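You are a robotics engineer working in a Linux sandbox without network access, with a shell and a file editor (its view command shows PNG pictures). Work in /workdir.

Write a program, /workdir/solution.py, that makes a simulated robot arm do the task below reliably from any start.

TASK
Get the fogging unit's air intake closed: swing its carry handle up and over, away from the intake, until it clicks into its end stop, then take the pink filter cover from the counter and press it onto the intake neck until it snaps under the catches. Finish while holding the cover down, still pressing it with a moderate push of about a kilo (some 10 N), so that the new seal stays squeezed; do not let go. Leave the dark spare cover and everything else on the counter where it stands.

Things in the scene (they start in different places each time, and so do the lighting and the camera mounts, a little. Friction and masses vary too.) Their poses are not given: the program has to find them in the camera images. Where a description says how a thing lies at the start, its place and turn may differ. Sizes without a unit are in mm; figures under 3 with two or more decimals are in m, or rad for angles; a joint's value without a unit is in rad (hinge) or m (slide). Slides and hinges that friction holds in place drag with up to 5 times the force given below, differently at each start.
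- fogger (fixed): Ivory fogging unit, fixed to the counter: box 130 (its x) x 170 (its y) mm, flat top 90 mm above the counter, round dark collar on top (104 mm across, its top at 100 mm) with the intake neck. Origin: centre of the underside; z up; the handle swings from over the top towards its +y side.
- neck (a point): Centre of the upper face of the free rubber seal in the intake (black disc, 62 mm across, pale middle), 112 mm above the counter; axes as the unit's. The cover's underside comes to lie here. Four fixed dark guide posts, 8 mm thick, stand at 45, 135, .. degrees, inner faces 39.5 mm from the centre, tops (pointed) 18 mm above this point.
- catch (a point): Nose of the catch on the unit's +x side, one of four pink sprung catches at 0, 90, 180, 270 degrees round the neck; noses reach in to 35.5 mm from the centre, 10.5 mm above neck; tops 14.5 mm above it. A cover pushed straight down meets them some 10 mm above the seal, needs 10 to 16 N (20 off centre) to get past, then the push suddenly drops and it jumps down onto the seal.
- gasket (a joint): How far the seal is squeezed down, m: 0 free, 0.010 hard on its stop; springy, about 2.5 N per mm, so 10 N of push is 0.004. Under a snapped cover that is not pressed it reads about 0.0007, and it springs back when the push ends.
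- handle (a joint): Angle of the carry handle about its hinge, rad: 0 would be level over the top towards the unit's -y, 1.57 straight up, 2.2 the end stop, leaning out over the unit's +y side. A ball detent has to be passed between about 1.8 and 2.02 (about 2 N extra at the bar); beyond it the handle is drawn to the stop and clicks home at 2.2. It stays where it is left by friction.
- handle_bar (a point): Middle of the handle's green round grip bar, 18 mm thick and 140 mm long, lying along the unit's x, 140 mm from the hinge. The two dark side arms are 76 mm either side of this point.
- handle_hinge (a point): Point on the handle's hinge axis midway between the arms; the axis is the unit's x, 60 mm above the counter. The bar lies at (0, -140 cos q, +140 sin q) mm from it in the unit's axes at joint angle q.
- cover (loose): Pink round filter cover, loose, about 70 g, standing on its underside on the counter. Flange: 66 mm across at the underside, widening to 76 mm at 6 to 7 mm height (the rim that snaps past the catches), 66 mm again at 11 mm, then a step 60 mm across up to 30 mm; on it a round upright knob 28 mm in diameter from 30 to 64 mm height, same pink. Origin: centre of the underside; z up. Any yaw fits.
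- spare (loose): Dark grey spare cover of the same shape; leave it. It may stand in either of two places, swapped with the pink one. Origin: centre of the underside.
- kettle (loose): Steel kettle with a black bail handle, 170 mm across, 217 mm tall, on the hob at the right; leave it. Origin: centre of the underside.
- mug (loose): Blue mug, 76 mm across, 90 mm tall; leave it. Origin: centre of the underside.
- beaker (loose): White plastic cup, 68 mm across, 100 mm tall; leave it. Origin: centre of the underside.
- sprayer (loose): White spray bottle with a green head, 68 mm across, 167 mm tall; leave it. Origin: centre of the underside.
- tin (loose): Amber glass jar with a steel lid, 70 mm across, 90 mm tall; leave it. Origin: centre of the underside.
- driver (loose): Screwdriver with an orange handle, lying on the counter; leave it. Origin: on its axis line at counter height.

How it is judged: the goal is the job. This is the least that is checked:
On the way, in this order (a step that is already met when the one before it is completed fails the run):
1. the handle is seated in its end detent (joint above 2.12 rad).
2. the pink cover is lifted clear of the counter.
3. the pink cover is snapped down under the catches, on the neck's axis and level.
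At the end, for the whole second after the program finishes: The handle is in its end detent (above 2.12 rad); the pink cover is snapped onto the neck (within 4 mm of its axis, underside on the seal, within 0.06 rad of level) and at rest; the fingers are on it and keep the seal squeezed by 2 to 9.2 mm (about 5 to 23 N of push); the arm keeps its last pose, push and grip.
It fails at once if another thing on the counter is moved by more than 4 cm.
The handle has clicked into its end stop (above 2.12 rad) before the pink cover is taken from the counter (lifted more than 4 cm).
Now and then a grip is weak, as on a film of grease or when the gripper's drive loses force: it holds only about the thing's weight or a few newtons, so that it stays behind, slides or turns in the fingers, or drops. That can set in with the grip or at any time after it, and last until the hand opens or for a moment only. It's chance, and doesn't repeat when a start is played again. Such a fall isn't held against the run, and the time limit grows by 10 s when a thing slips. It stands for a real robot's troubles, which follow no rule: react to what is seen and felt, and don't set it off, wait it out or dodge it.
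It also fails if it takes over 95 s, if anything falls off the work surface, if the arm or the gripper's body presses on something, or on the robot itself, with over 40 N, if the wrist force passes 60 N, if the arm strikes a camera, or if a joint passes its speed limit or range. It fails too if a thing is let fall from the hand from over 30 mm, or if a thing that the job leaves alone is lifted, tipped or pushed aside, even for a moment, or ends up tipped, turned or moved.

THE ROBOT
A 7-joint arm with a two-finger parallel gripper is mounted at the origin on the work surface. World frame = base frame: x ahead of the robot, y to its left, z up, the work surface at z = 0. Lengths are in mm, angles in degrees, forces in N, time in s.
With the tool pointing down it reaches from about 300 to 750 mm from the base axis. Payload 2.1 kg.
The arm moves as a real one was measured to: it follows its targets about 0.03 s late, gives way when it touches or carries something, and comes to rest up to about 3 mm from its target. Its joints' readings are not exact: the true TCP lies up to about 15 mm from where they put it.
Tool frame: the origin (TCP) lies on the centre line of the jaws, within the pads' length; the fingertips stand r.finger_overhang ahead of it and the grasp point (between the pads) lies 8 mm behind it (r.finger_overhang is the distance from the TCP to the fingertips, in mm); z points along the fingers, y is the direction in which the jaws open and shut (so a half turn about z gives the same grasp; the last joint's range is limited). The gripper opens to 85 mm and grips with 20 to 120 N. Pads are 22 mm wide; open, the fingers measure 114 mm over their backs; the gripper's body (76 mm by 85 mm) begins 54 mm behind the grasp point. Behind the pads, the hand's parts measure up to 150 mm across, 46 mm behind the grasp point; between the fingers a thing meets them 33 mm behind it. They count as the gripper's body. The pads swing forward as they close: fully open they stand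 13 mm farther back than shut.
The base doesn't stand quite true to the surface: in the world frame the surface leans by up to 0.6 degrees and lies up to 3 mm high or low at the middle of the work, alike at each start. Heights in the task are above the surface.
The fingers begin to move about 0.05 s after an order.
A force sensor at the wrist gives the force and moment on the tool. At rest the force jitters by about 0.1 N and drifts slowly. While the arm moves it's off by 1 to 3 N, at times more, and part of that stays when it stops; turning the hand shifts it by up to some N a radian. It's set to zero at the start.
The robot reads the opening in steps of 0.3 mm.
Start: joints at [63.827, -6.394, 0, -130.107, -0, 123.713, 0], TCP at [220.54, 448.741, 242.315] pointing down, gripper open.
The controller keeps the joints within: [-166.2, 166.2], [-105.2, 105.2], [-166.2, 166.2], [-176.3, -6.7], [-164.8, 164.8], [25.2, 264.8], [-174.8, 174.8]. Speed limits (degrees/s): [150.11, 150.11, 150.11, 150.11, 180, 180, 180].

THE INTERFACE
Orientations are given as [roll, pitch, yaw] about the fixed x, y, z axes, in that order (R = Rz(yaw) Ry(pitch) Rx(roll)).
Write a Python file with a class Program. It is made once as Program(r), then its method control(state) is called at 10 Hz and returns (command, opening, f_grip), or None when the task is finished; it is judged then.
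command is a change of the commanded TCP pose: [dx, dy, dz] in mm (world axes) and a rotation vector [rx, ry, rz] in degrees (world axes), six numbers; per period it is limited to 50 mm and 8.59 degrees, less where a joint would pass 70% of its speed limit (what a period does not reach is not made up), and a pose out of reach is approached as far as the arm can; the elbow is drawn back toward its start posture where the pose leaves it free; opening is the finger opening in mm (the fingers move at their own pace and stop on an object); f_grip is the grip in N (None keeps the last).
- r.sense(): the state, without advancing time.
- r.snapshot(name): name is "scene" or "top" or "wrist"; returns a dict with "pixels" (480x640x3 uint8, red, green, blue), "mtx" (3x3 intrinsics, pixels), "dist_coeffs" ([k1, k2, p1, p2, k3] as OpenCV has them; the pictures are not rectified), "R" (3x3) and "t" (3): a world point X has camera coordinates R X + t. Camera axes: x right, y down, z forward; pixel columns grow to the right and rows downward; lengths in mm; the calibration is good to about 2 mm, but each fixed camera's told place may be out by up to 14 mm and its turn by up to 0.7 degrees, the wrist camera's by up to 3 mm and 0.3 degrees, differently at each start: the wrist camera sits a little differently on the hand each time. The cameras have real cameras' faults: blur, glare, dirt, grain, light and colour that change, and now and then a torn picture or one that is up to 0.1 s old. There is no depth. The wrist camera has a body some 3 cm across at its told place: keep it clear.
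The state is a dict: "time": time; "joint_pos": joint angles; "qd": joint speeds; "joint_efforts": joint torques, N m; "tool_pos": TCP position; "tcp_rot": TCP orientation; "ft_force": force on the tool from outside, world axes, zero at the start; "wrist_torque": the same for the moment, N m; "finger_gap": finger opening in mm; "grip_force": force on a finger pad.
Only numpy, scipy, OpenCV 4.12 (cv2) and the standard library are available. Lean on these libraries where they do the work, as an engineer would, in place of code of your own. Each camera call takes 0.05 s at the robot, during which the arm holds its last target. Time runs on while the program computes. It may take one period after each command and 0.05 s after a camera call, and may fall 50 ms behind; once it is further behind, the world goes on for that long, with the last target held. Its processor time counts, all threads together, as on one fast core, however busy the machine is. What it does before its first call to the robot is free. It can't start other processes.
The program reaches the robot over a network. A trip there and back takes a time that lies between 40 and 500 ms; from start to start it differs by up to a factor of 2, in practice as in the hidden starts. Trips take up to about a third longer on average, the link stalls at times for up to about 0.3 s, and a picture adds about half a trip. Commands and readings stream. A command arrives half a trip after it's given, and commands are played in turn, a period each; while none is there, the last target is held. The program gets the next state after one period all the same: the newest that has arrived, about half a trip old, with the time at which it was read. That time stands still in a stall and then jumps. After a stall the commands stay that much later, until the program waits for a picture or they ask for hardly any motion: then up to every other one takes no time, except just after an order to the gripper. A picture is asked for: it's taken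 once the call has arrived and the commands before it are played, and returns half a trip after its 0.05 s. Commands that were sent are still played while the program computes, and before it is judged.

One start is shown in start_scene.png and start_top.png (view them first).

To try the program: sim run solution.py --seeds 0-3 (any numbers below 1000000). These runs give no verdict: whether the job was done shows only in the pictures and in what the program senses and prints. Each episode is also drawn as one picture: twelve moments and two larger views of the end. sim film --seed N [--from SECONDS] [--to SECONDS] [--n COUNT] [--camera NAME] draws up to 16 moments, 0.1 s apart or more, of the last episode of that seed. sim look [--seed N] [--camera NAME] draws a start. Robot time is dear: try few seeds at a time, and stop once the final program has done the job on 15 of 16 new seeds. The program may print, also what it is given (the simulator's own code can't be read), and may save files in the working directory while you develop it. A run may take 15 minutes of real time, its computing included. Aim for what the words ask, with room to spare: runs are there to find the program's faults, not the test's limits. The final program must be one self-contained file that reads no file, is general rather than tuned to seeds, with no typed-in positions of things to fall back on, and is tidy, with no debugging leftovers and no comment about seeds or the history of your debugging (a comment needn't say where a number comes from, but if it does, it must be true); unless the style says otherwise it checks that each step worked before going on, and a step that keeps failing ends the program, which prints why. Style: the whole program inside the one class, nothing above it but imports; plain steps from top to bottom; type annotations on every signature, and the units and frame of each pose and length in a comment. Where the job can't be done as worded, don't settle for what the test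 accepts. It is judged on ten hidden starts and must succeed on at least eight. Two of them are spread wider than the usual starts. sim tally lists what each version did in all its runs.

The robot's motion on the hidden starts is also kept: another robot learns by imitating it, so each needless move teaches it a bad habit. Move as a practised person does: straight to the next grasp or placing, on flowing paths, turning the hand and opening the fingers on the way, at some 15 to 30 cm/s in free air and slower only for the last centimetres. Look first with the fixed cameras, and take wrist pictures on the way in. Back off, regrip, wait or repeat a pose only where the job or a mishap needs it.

View /workdir/start_scene.png

View /workdir/start_top.png

```bash
cd /workdir; ls -la; sim --help; sim run --help; sim look --help; sim film --help; nproc; python3 -c "import cv2,scipy;print(cv2.__version__,scipy.__version__)"
```

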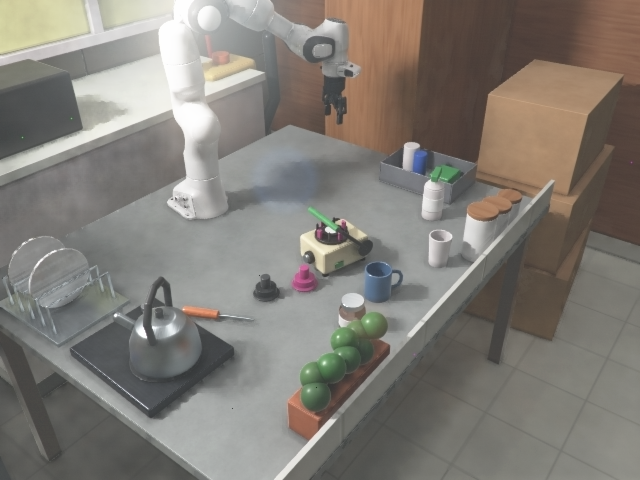

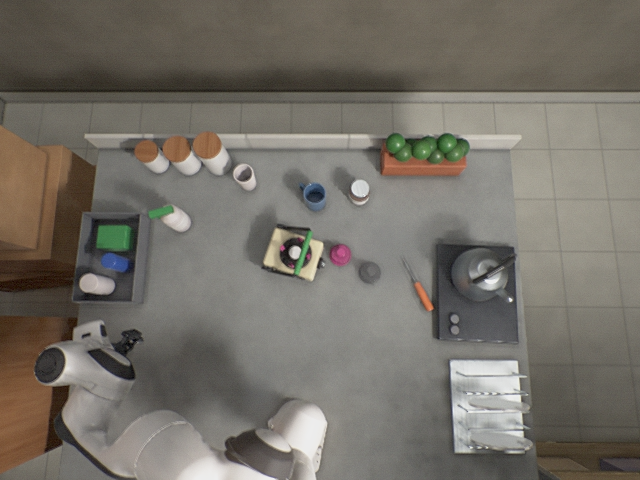

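```text
total 796
drwxr-xr-x  3 agent agent   4096 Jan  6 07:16 .
drwxr-xr-x 23 root  root    4096 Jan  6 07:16 ..
drwxr-xr-x  2 agent agent   4096 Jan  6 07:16 pics
-rw-r--r--  1 agent agent 344528 Jan  1  1970 start_scene.png
-rw-r--r--  1 agent agent 452546 Jan  1  1970 start_top.png
usage: sim [-h] {run,look,film,tally} ...

positional arguments:
  {run,look,film,tally}

options:
  -h, --help            show this help message and exit
usage: sim run [-h] [--seeds SEEDS] [--film] program

positional arguments:
  program

options:
  -h, --help     show this help message and exit
  --seeds SEEDS
  --film
usage: sim look [-h] [--seed SEED] [--camera CAMERA]

options:
  -h, --help       show this help message and exit
  --seed SEED
  --camera CAMERA
usage: sim film [-h] [--seed SEED] [--from START] [--to STOP] [--n N]
                [--camera CAMERA]

options:
  -h, --help       show this help message and exit
  --seed SEED
  --from START
  --to STOP
  --n N
  --camera CAMERA
4
4.12.0 1.16.1
```

```bash
cd /workdir; for s in 1 2 3; do sim look --seed $s --camera top; done; sim look --seed 1 --camera wrist; ls pics; sim tally
cat > probe.py <<'E'
import numpy as np, pickle, time
class Program:
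    def __init__(s,r):
        s.r=r; s.n=0
        print([a for a in dir(r) if not a.startswith('_')], r.finger_overhang)
    def control(s,st):
        d={}
        print(st)
        for c in ['top','scene','wrist','top','scene']:
            d.setdefault(c,[]).append(s.r.snapshot(c)); print(s.r.sense()['time'])
        d['st']=st
        import os
        k=len(os.listdir('data'))
        pickle.dump(d,open(f'data/s{k}.pkl','wb'))
        if k==0:
            for c in ['top','scene','wrist']:
                print({a:b for a,b in d[c][0].items() if a!='pixels'})
        return None
E
mkdir -p data; sim run probe.py --seeds 0-0
```

```text
picture: /workdir/pics/look_1.png
picture: /workdir/pics/look_2.png
picture: /workdir/pics/look_3.png
picture: /workdir/pics/look_4.png
look_1.png
look_2.png
look_3.png
look_4.png
no runs yet
seed 0: ran (2.05 s)
  peaks (forces smoothed over 0.04 s; joint_speed as a share of its limit): {'wrist_N': 0.03, 'joint_speed': 0.0}
  printed:
    ['PlanningError', 'finger_overhang', 'sense', 'snapshot'] 11.0
    {'time': 0.0, 'joint_pos': array([ 6.38179924e+01, -6.43798911e+00,  1.23930928e-04, -1.30242871e+02,
           -3.79162595e-03,  1.23737675e+02,  1.16199811e-04]), 'qd': array([-0.12721325, -0.05897094, -0.10714117,  0.00261189,  0.06934502,
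            0.19094872,  0.02455303]), 'joint_efforts': array([ -0.13593196, -27.13037511,  -0.2500139 ,  23.63236455,
             0.66258944,   2.59266166,   0.10061961]), 'tool_pos': array([220.27352231, 447.98610454, 241.66235026]), 'tcp_rot': array([1.79996835e+02, 6.72067536e-02, 6.38201052e+01]), 'ft_force': array([0., 0., 0.]), 'wrist_torque': array([-0.00225132, -0.00145624, -0.00338634]), 'grip_force': 0.0, 'finger_gap': 85.39999999999999}
    0.1167
    0.2583
    0.4417
    0.575
    0.7167
    {'mtx': array([[415.07333333,   0.        , 319.5       ],
           [  0.        , 415.07333333, 239.5       ],
           [  0.        ,   0.        ,   1.        ]]), 'dist_coeffs': array([-0.,  0.,  0.,  0.,  0.]), 'R': array([[-1.29756363e-02, -9.99915745e-01, -3.68324432e-04],
           [-9.82998649e-01,  1.28235773e-02, -1.83164439e-01],
           [ 1.83153730e-01, -2.01461272e-03, -9.83082221e-01]]), 't': array([ -79.34332607,  593.18357232, 1324.15684359])}
    {'mtx': array([[601.4,   0. , 327.4],
           [  0. , 601.4, 242.9],
           [  0. ,   0. ,   1. ]]), 'dist_coeffs': array([0.0317, 0.    , 0.    , 0.    , 0.    ]), 'R': array([[ 0.80130673,  0.59824155, -0.00381721],
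           [ 0.33065769, -0.44819447, -0.83053429],
           [-0.49857097,  0.66425053, -0.55695442]]), 't': array([-409.71260679,  -99.92172062, 2135.96540401])}
    {'mtx': array([[393.47,   0.  , 317.61],
           [  0.  , 392.87, 236.28],
           [  0.  ,   0.  ,   1.  ]]), 'dist_coeffs': array([-0.05395,  0.05936, -0.00029,  0.0005 , -0.01968]), 'R': array([[-8.97612403e-01,  4.40785532e-01,  2.99501566e-04],
           [ 4.21382059e-01,  8.57899538e-01,  2.94016229e-01],
           [ 1.29341157e-01,  2.64038818e-01, -9.55800381e-01]]), 't': array([ -22.47350427, -515.52777887,  231.86095248])}
1 run
```

```bash
cd /workdir; python3 -c "
import cv2,numpy as np
im=[cv2.imread(f'pics/look_{i}.png') for i in range(1,5)]
print([i.shape for i in im])
cv2.imwrite('m.png',np.vstack([np.hstack(im[:2]),np.hstack(im[2:])]))"
```

View /workdir/m.png

```text
[(480, 640, 3), (480, 640, 3), (480, 640, 3), (480, 640, 3)]
```

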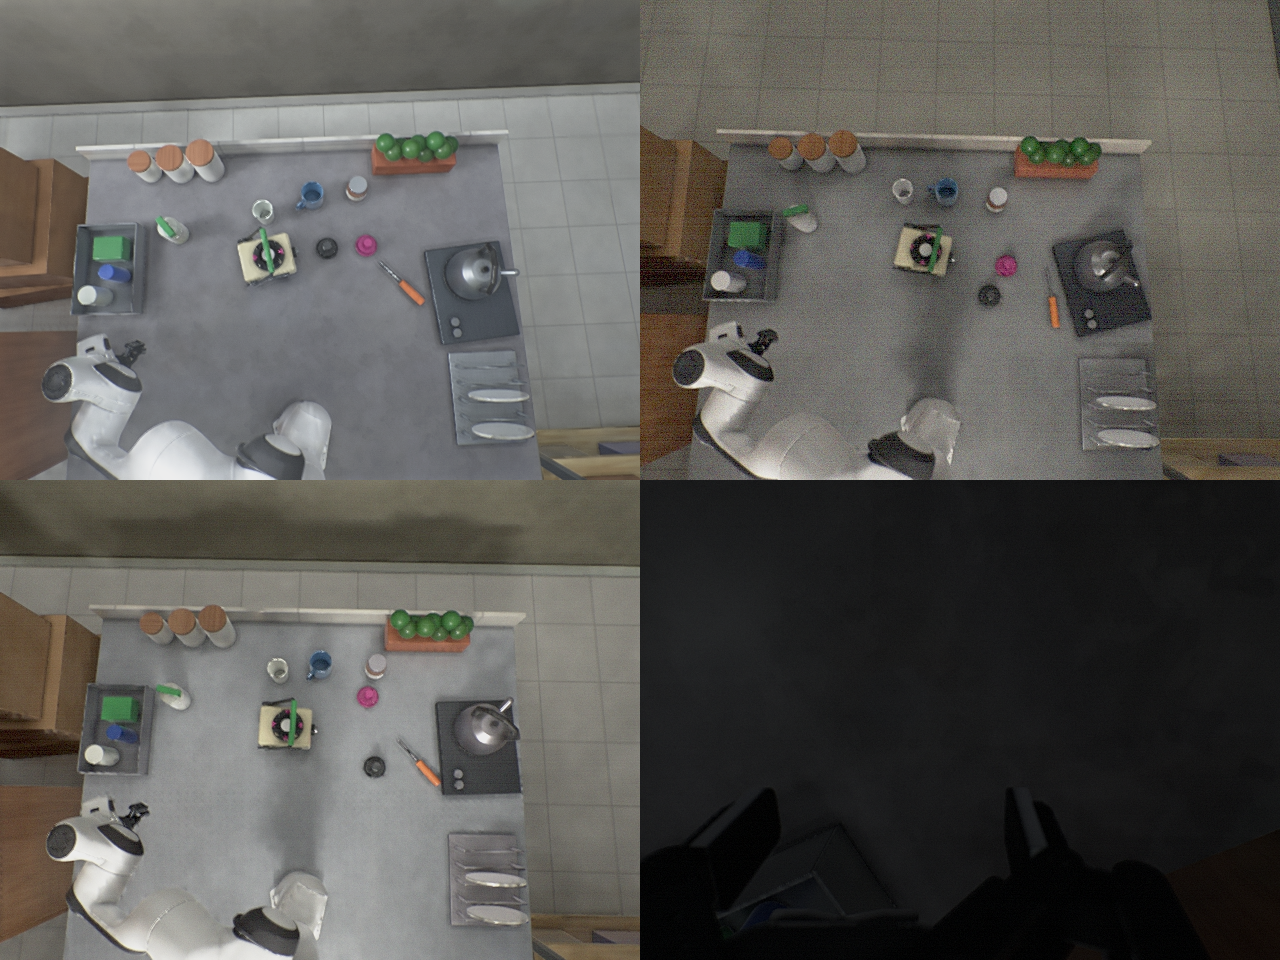

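```bash
cd /workdir; python3 -c "
import cv2,numpy as np,pickle
from scipy.spatial.transform import Rotation as Ro
d=pickle.load(open('data/s0.pkl','rb'))
t=d['top'][0]['pixels'][200:300,250:390];s=d['scene'][0]['pixels'][195:305,245:385]
cv2.imwrite('m.png',cv2.resize(np.vstack([t,s]),None,fx=6,fy=6,interpolation=cv2.INTER_CUBIC)[...,::-1])
w=d['wrist'][0];st=d['st']
R=Ro.from_euler('xyz',st['tcp_rot'],degrees=True).as_matrix()
c=-w['R'].T@w['t']
print(R.T@(c-st['tool_pos']));print(R.T@w['R'].T); print(w['pixels'].mean())
for k in ['top','scene']: print(-d[k][0]['R'].T@d[k][0]['t'])
"
```

View /workdir/m.png

```text
[ -74.8049441   -22.57520669 -131.4442934 ]
[[-4.52070773e-04  9.55454833e-01  2.95137014e-01]
 [-9.99999835e-01 -3.27394244e-04 -4.71849611e-04]
 [-3.54204832e-04 -2.95137178e-01  9.55454824e-01]]
149.8520290798611
[ 339.54485535  -84.27571319 1410.37596252]
[ 1426.27569966 -1218.49340675  1105.08299408]
```

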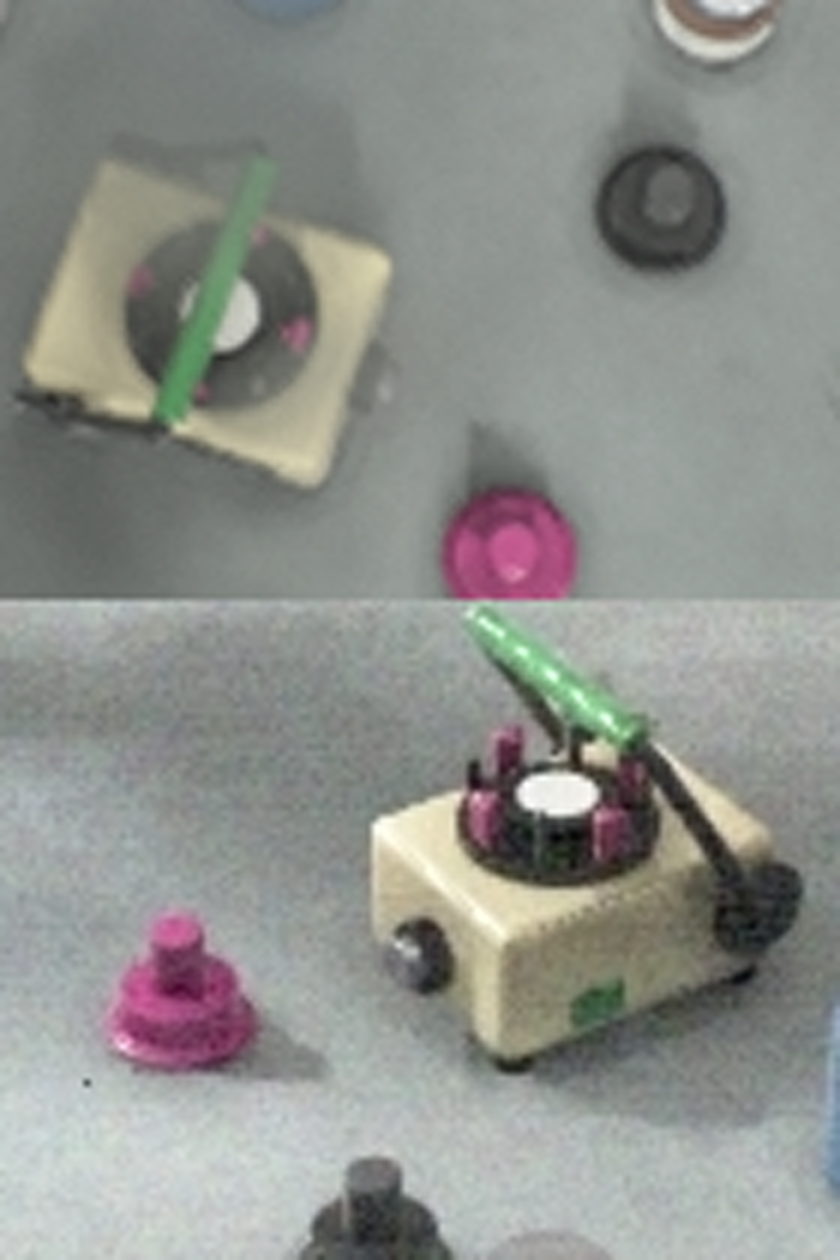

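```bash
cd /workdir; for s in $(seq 4 27); do sim look --seed $s --camera top >/dev/null; done; ls pics | wc -l; python3 -c "
import cv2,numpy as np
im=[cv2.resize(cv2.imread(f'pics/look_{i}.png')[160:330,210:450],None,fx=1.6,fy=1.6,interpolation=cv2.INTER_CUBIC) for i in range(5,29)]
cv2.imwrite('m.png',np.vstack([np.hstack(im[i:i+4]) for i in range(0,24,4)]))"
```

View /workdir/m.png

```text
28
```

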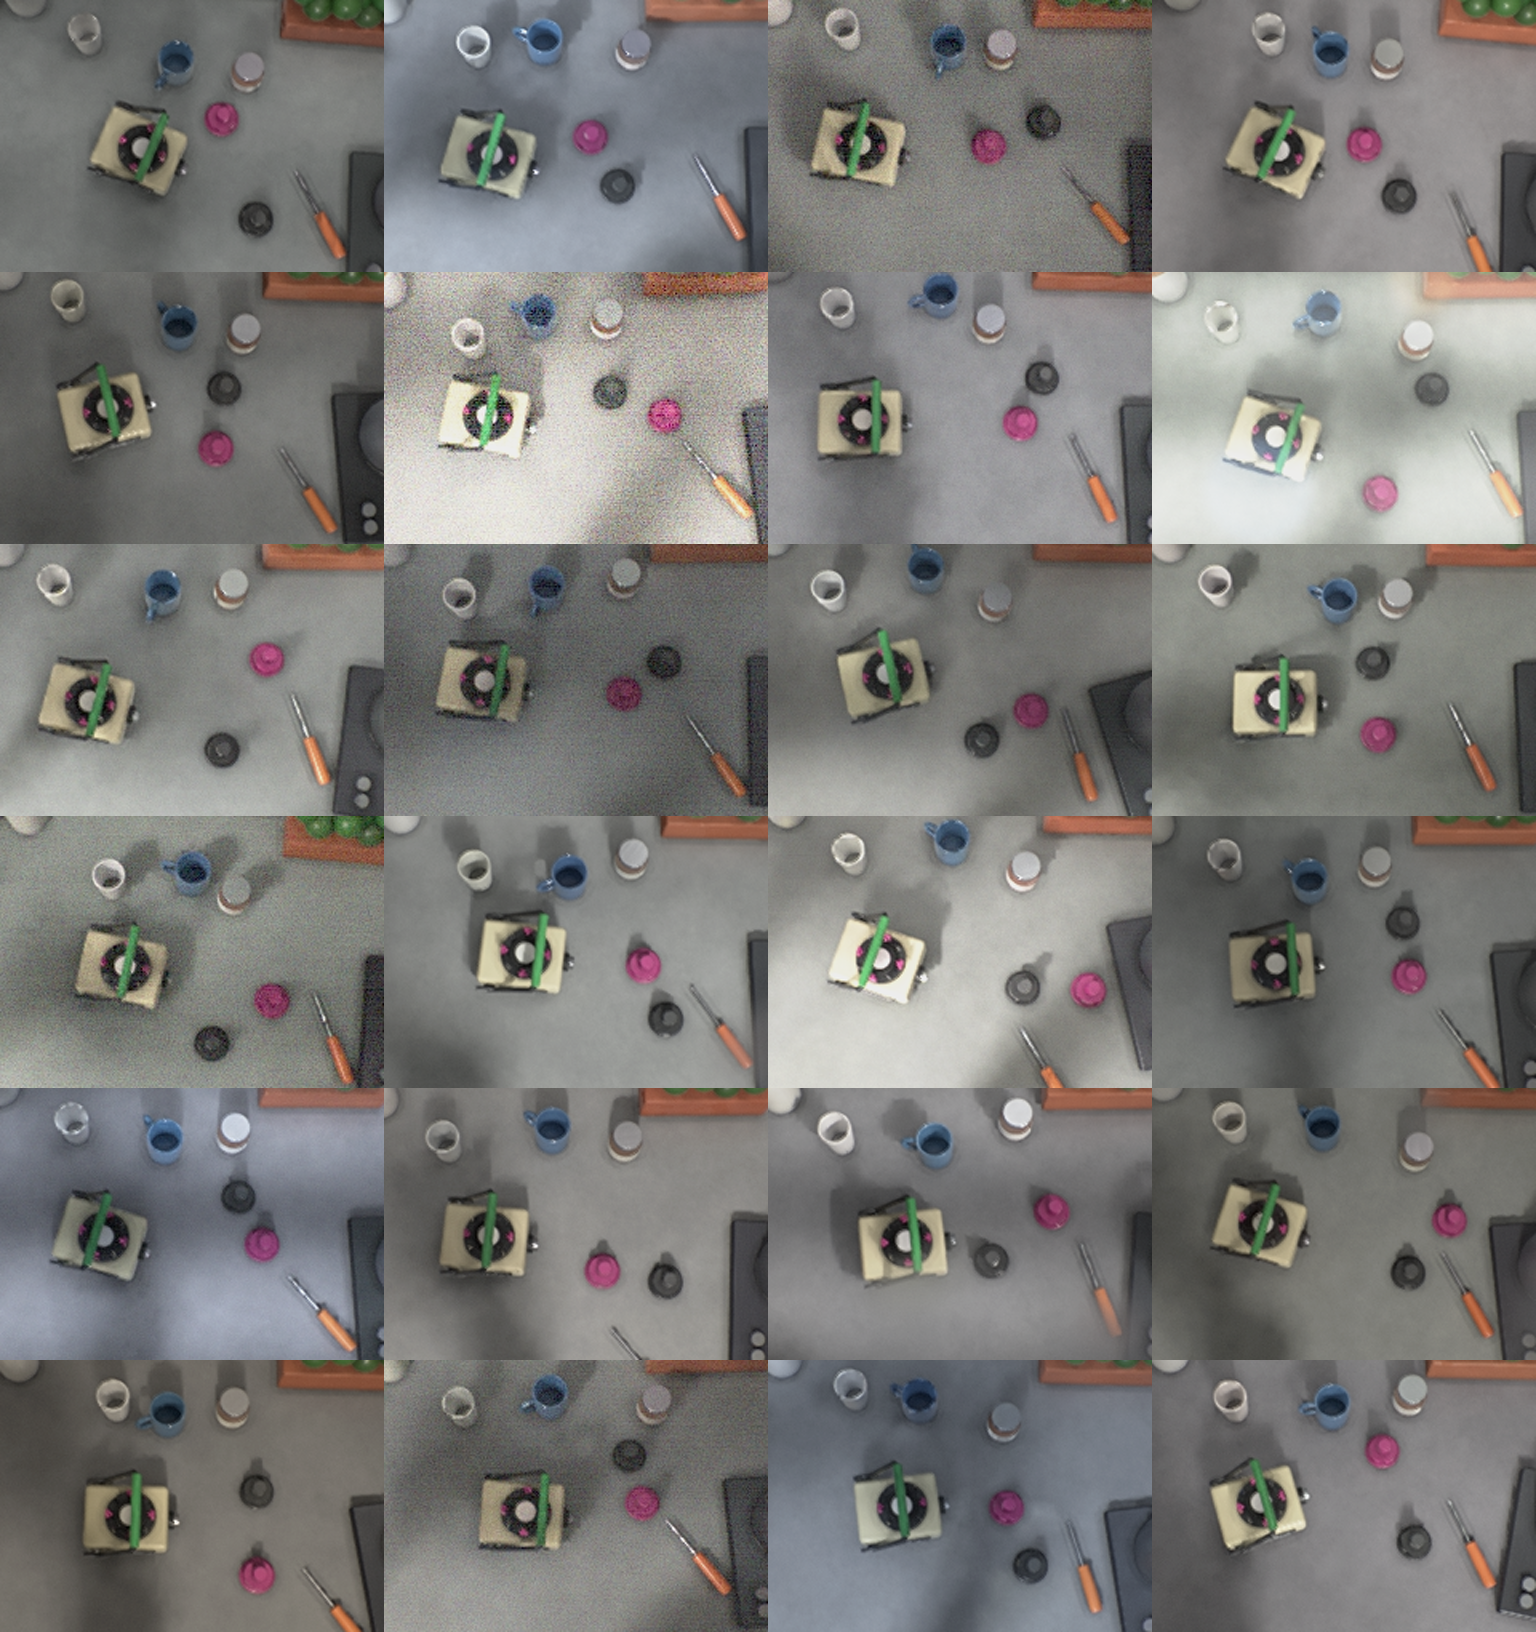

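```bash
cd /workdir; rm data/*; cat > probe.py <<'E'
import numpy as np, pickle, cv2, os
from scipy.spatial.transform import Rotation as Ro
def back(s,uv,z):
    n=cv2.undistortPoints(np.array(uv,float).reshape(-1,1,2),s['mtx'],s['dist_coeffs']).reshape(-1,2)
    d=np.c_[n,np.ones(len(n))]@s['R']; c=-s['R'].T@s['t']
    return c+d*((z-c[2])/d[:,2])[:,None]
class Program:
    def __init__(s,r):
        s.r=r; s.g=s.run(); s.log=[]; s.d={}
    def control(s,st):
        s.st=st; s.log.append((dict(st),getattr(s,'p',None)))
        return next(s.g,None)
    def move(s,p,yaw,T,op=50):
        p0,y0=s.p.copy(),s.yaw; n=int(T*10)
        for i in range(1,n+1):
            u=i/n;u=u*u*(3-2*u)
            q=p0+(np.array(p)-p0)*u;y=y0+(yaw-y0)*u
            c=[*(q-s.p),0,0,y-s.yaw]; s.p=q;s.yaw=y
            yield c,op,40
    def snap(s,k,c='wrist'):
        s.d[k]=s.r.snapshot(c); s.d[k]['st']=s.r.sense(); s.d[k]['cmd']=s.p.copy()
        print(k,s.st['time'],s.d[k]['st']['time'],s.d[k]['st']['tool_pos']-s.p,s.d[k]['st']['tcp_rot'],s.d[k]['st']['ft_force'])
    def run(s):
        s.p=np.array(s.st['tool_pos']);s.yaw=s.st['tcp_rot'][2]
        s.snap('top','top');s.snap('scene','scene')
        t=s.d['top'];im=cv2.GaussianBlur(t['pixels'].astype(np.float32),(0,0),1.2);R,G,B=cv2.split(im);S=R+G+B+30
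        def blobs(m,z):
            n,l=cv2.connectedComponents(m.astype(np.uint8))
            return [back(t,np.argwhere(l==i)[:,::-1],z) for i in range(1,n) if (l==i).sum()>40]
        cov=max(blobs(((R-G)/S>.1)&((B-G)/S>.03),20),key=len).mean(0)
        def sc(b):
            e=np.sqrt(12*np.linalg.eigvalsh(np.cov(b[:,:2].T)));return abs(e[1]-140)+3*abs(e[0]-18)
        b=min(blobs((G-np.maximum(R,B))/S>.05,175),key=sc);bar=b.mean(0)
        v=np.linalg.eigh(np.cov(b[:,:2].T))[1][:,1];v*=np.sign(v[0]);a=np.degrees(np.arctan2(v[1],v[0]));ey=np.array([-v[1],v[0],0])
        print(cov,bar,a)
        Z=np.array([0,0,1.]);bar[2]=0;cov[2]=0
        yield from s.move(bar+ey*40+Z*250,a+90,2.5); s.snap('a')
        yield from s.move(bar+ey*0+Z*240,a+90,.7); s.snap('b')
        yield from s.move(bar+ey*80+Z*230,a+90,.8); s.snap('c')
        yield from s.move(cov+Z*210,a+90,1.8); 
        yield from s.move(cov+Z*130,a+90,.8); s.snap('d')
        s.d['log']=s.log
        pickle.dump(s.d,open(f'data/s{len(os.listdir("data"))}.pkl','wb'))
E
sim run probe.py --seeds 1-2; sim run probe.py --seeds 9-9;  sim run probe.py --seeds 11-11; python3 -c "
import cv2,numpy as np,pickle
D=[pickle.load(open(f'data/s{i}.pkl','rb')) for i in range(4)]
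cv2.imwrite('m.png',cv2.resize(np.vstack([np.hstack([d[k]['pixels'] for k in 'abcd']) for d in D])[...,::-1],None,fx=.75,fy=.75,interpolation=cv2.INTER_AREA))"
```

View /workdir/m.png

```text
seed 1: ran (8.66 s)
  peaks (forces smoothed over 0.04 s; joint_speed as a share of its limit): {'wrist_N': 1.42, 'joint_speed': 0.29}
  printed:
    top 0.0 0.1 [ 0.00037981 -0.00029475  0.00082554] [1.79996878e+02 6.71553119e-02 6.38201594e+01] [ 0.08445495 -0.01050427 -0.00995307]
    scene 0.0 0.2167 [0.0008458  0.00030808 0.0012939 ] [1.79996828e+02 6.69855291e-02 6.38200881e+01] [0.01250997 0.03728688 0.04362874]
    [ 559.0688392  -217.95319584   20.        ] [528.64008769 101.61266106 175.        ] 11.710103046921814
    a 2.7167 2.85 [ 0.9391193  -0.48735917  0.01629964] [1.79754174e+02 1.46932085e-01 1.01610591e+02] [0.56125397 0.96138353 0.02418186]
    b 3.55 3.675 [ 0.50322139 -1.07794889  0.63742704] [1.79955024e+02 1.67514397e-01 1.01590580e+02] [ 0.78087864  0.67653308 -0.17020706]
    c 4.4667 4.6083 [-0.27901968  1.04449518  0.0494651 ] [1.79920683e+02 1.50338779e-01 1.01774486e+02] [0.57200751 1.36892084 0.04164545]
    d 7.2083 7.3333 [ 0.42875435  0.24559555 -1.30859128] [-1.79966828e+02  1.50970133e-01  1.01606440e+02] [ 0.53670334  0.9759658  -0.03698994]
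seed 2: ran (8.88 s)
  peaks (forces smoothed over 0.04 s; joint_speed as a share of its limit): {'wrist_N': 1.25, 'joint_speed': 0.25}
  printed:
    top 0.0 0.225 [ 0.00051439 -0.00049757  0.00084912] [1.79996902e+02 6.69601501e-02 6.38202197e+01] [-0.07210393 -0.02611443 -0.01085223]
    scene 0.0 0.3667 [ 0.00088485 -0.00084346  0.00048104] [1.79996866e+02 6.70383232e-02 6.38201395e+01] [-0.09290128 -0.0751074  -0.00133669]
    [ 517.228031   -244.63839971   20.        ] [544.86824812  -4.8814678  175.        ] -11.824768517935345
    a 2.8583 3.025 [ 0.7977612  -0.51251724 -0.08470123] [1.79749902e+02 1.21828554e-01 7.80813768e+01] [ 0.23580569 -0.26726255 -0.25420116]
    b 3.725 3.8667 [ 0.99339531 -0.2334846  -0.38303568] [-1.79973337e+02 -3.29465971e-02  7.80145178e+01] [ 0.10683375 -0.21185128  0.42136068]
    c 4.6583 4.8 [ 0.04161538  1.383432   -0.16091591] [1.79880657e+02 1.43047098e-01 7.82500780e+01] [ 0.35539843  0.64482217 -0.27002573]
    d 7.4083 7.5583 [ 0.35085059  0.07807114 -1.1308813 ] [179.99145605   0.20659875  78.07594843] [-0.0956313  -0.08557841 -0.00459018]
seed 1 drawn, picture: /workdir/pics/film_3_1.png
seed 2 drawn, picture: /workdir/pics/film_3_2.png
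2 run
seed 9: ran (8.78 s)
  peaks (forces smoothed over 0.04 s; joint_speed as a share of its limit): {'wrist_N': 1.56, 'joint_speed': 0.23}
  printed:
    top 0.0 0.1167 [ 0.00080269 -0.00293076 -0.00318658] [1.79996925e+02 6.73383288e-02 6.38200063e+01] [0.02524479 0.12234731 0.00850214]
    scene 0.0 0.25 [ 0.00159398 -0.00170218 -0.00080571] [1.79996860e+02 6.69814897e-02 6.38201345e+01] [-0.01563949 -0.05482024 -0.04731251]
    [ 564.9296784  -300.75233249   20.        ] [568.72024901  58.58398717 175.        ] -13.544789800375018
    a 2.75 2.9083 [ 0.89426719 -0.63589339 -0.10978196] [1.79752165e+02 8.76012623e-02 7.63402852e+01] [ 0.19198872  0.55061587 -0.07063286]
    b 3.6083 3.7583 [ 0.97476765 -0.16121781 -0.34259649] [-1.79973345e+02 -2.75701304e-02  7.63060012e+01] [-0.05283381 -0.33502224 -0.39522542]
    c 4.55 4.6917 [ 0.69952611  1.40479845 -0.58211025] [1.79771106e+02 3.73234701e-02 7.65026947e+01] [-0.19886992  0.00323146 -0.13843388]
    d 7.3 7.4583 [ 0.67533735  0.46218998 -1.23936631] [ 1.79911696e+02 -6.39125189e-03  7.63992331e+01] [-0.09765808  0.08298911 -0.24733225]
seed 9 drawn, picture: /workdir/pics/film_4_9.png
1 run
seed 11: ran (8.93 s)
  peaks (forces smoothed over 0.04 s; joint_speed as a share of its limit): {'wrist_N': 1.28, 'joint_speed': 0.22}
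  printed:
    top 0.0 0.1083 [0.00105849 0.00061059 0.0010491 ] [1.79996836e+02 6.71197862e-02 6.38200898e+01] [ 0.04300366  0.03157645 -0.07116169]
    scene 0.0 0.2417 [-0.00025933  0.00100511  0.00126467] [1.79996876e+02 6.70896290e-02 6.38203067e+01] [-0.03084453 -0.00031262 -0.0383995 ]
    [ 378.61681148 -174.89027398   20.        ] [502.27544347   0.68638275 175.        ] -18.31628942149505
    a 2.7333 2.8917 [ 0.71196184 -0.50626667 -0.06836897] [1.79744681e+02 6.36291282e-02 7.15938653e+01] [ 0.25072984 -0.21942291  0.41889428]
    b 3.5917 3.7167 [ 0.8604318  -0.20595197 -0.30561894] [-1.79967778e+02  1.92798909e-02  7.15261465e+01] [-0.08275076 -0.21006017 -0.10375   ]
    c 4.5417 4.8583 [ 0.30327839  1.04256903 -0.34887489] [1.79873706e+02 1.50580502e-01 7.17244192e+01] [0.02352579 0.22700382 0.50569857]
    d 7.4583 7.6 [ 0.3394425   0.31865278 -0.90127327] [1.79975750e+02 1.63497030e-01 7.15987233e+01] [ 0.01484096 -0.33077779  0.11301999]
seed 11 drawn, picture: /workdir/pics/film_5_11.png
1 run
```

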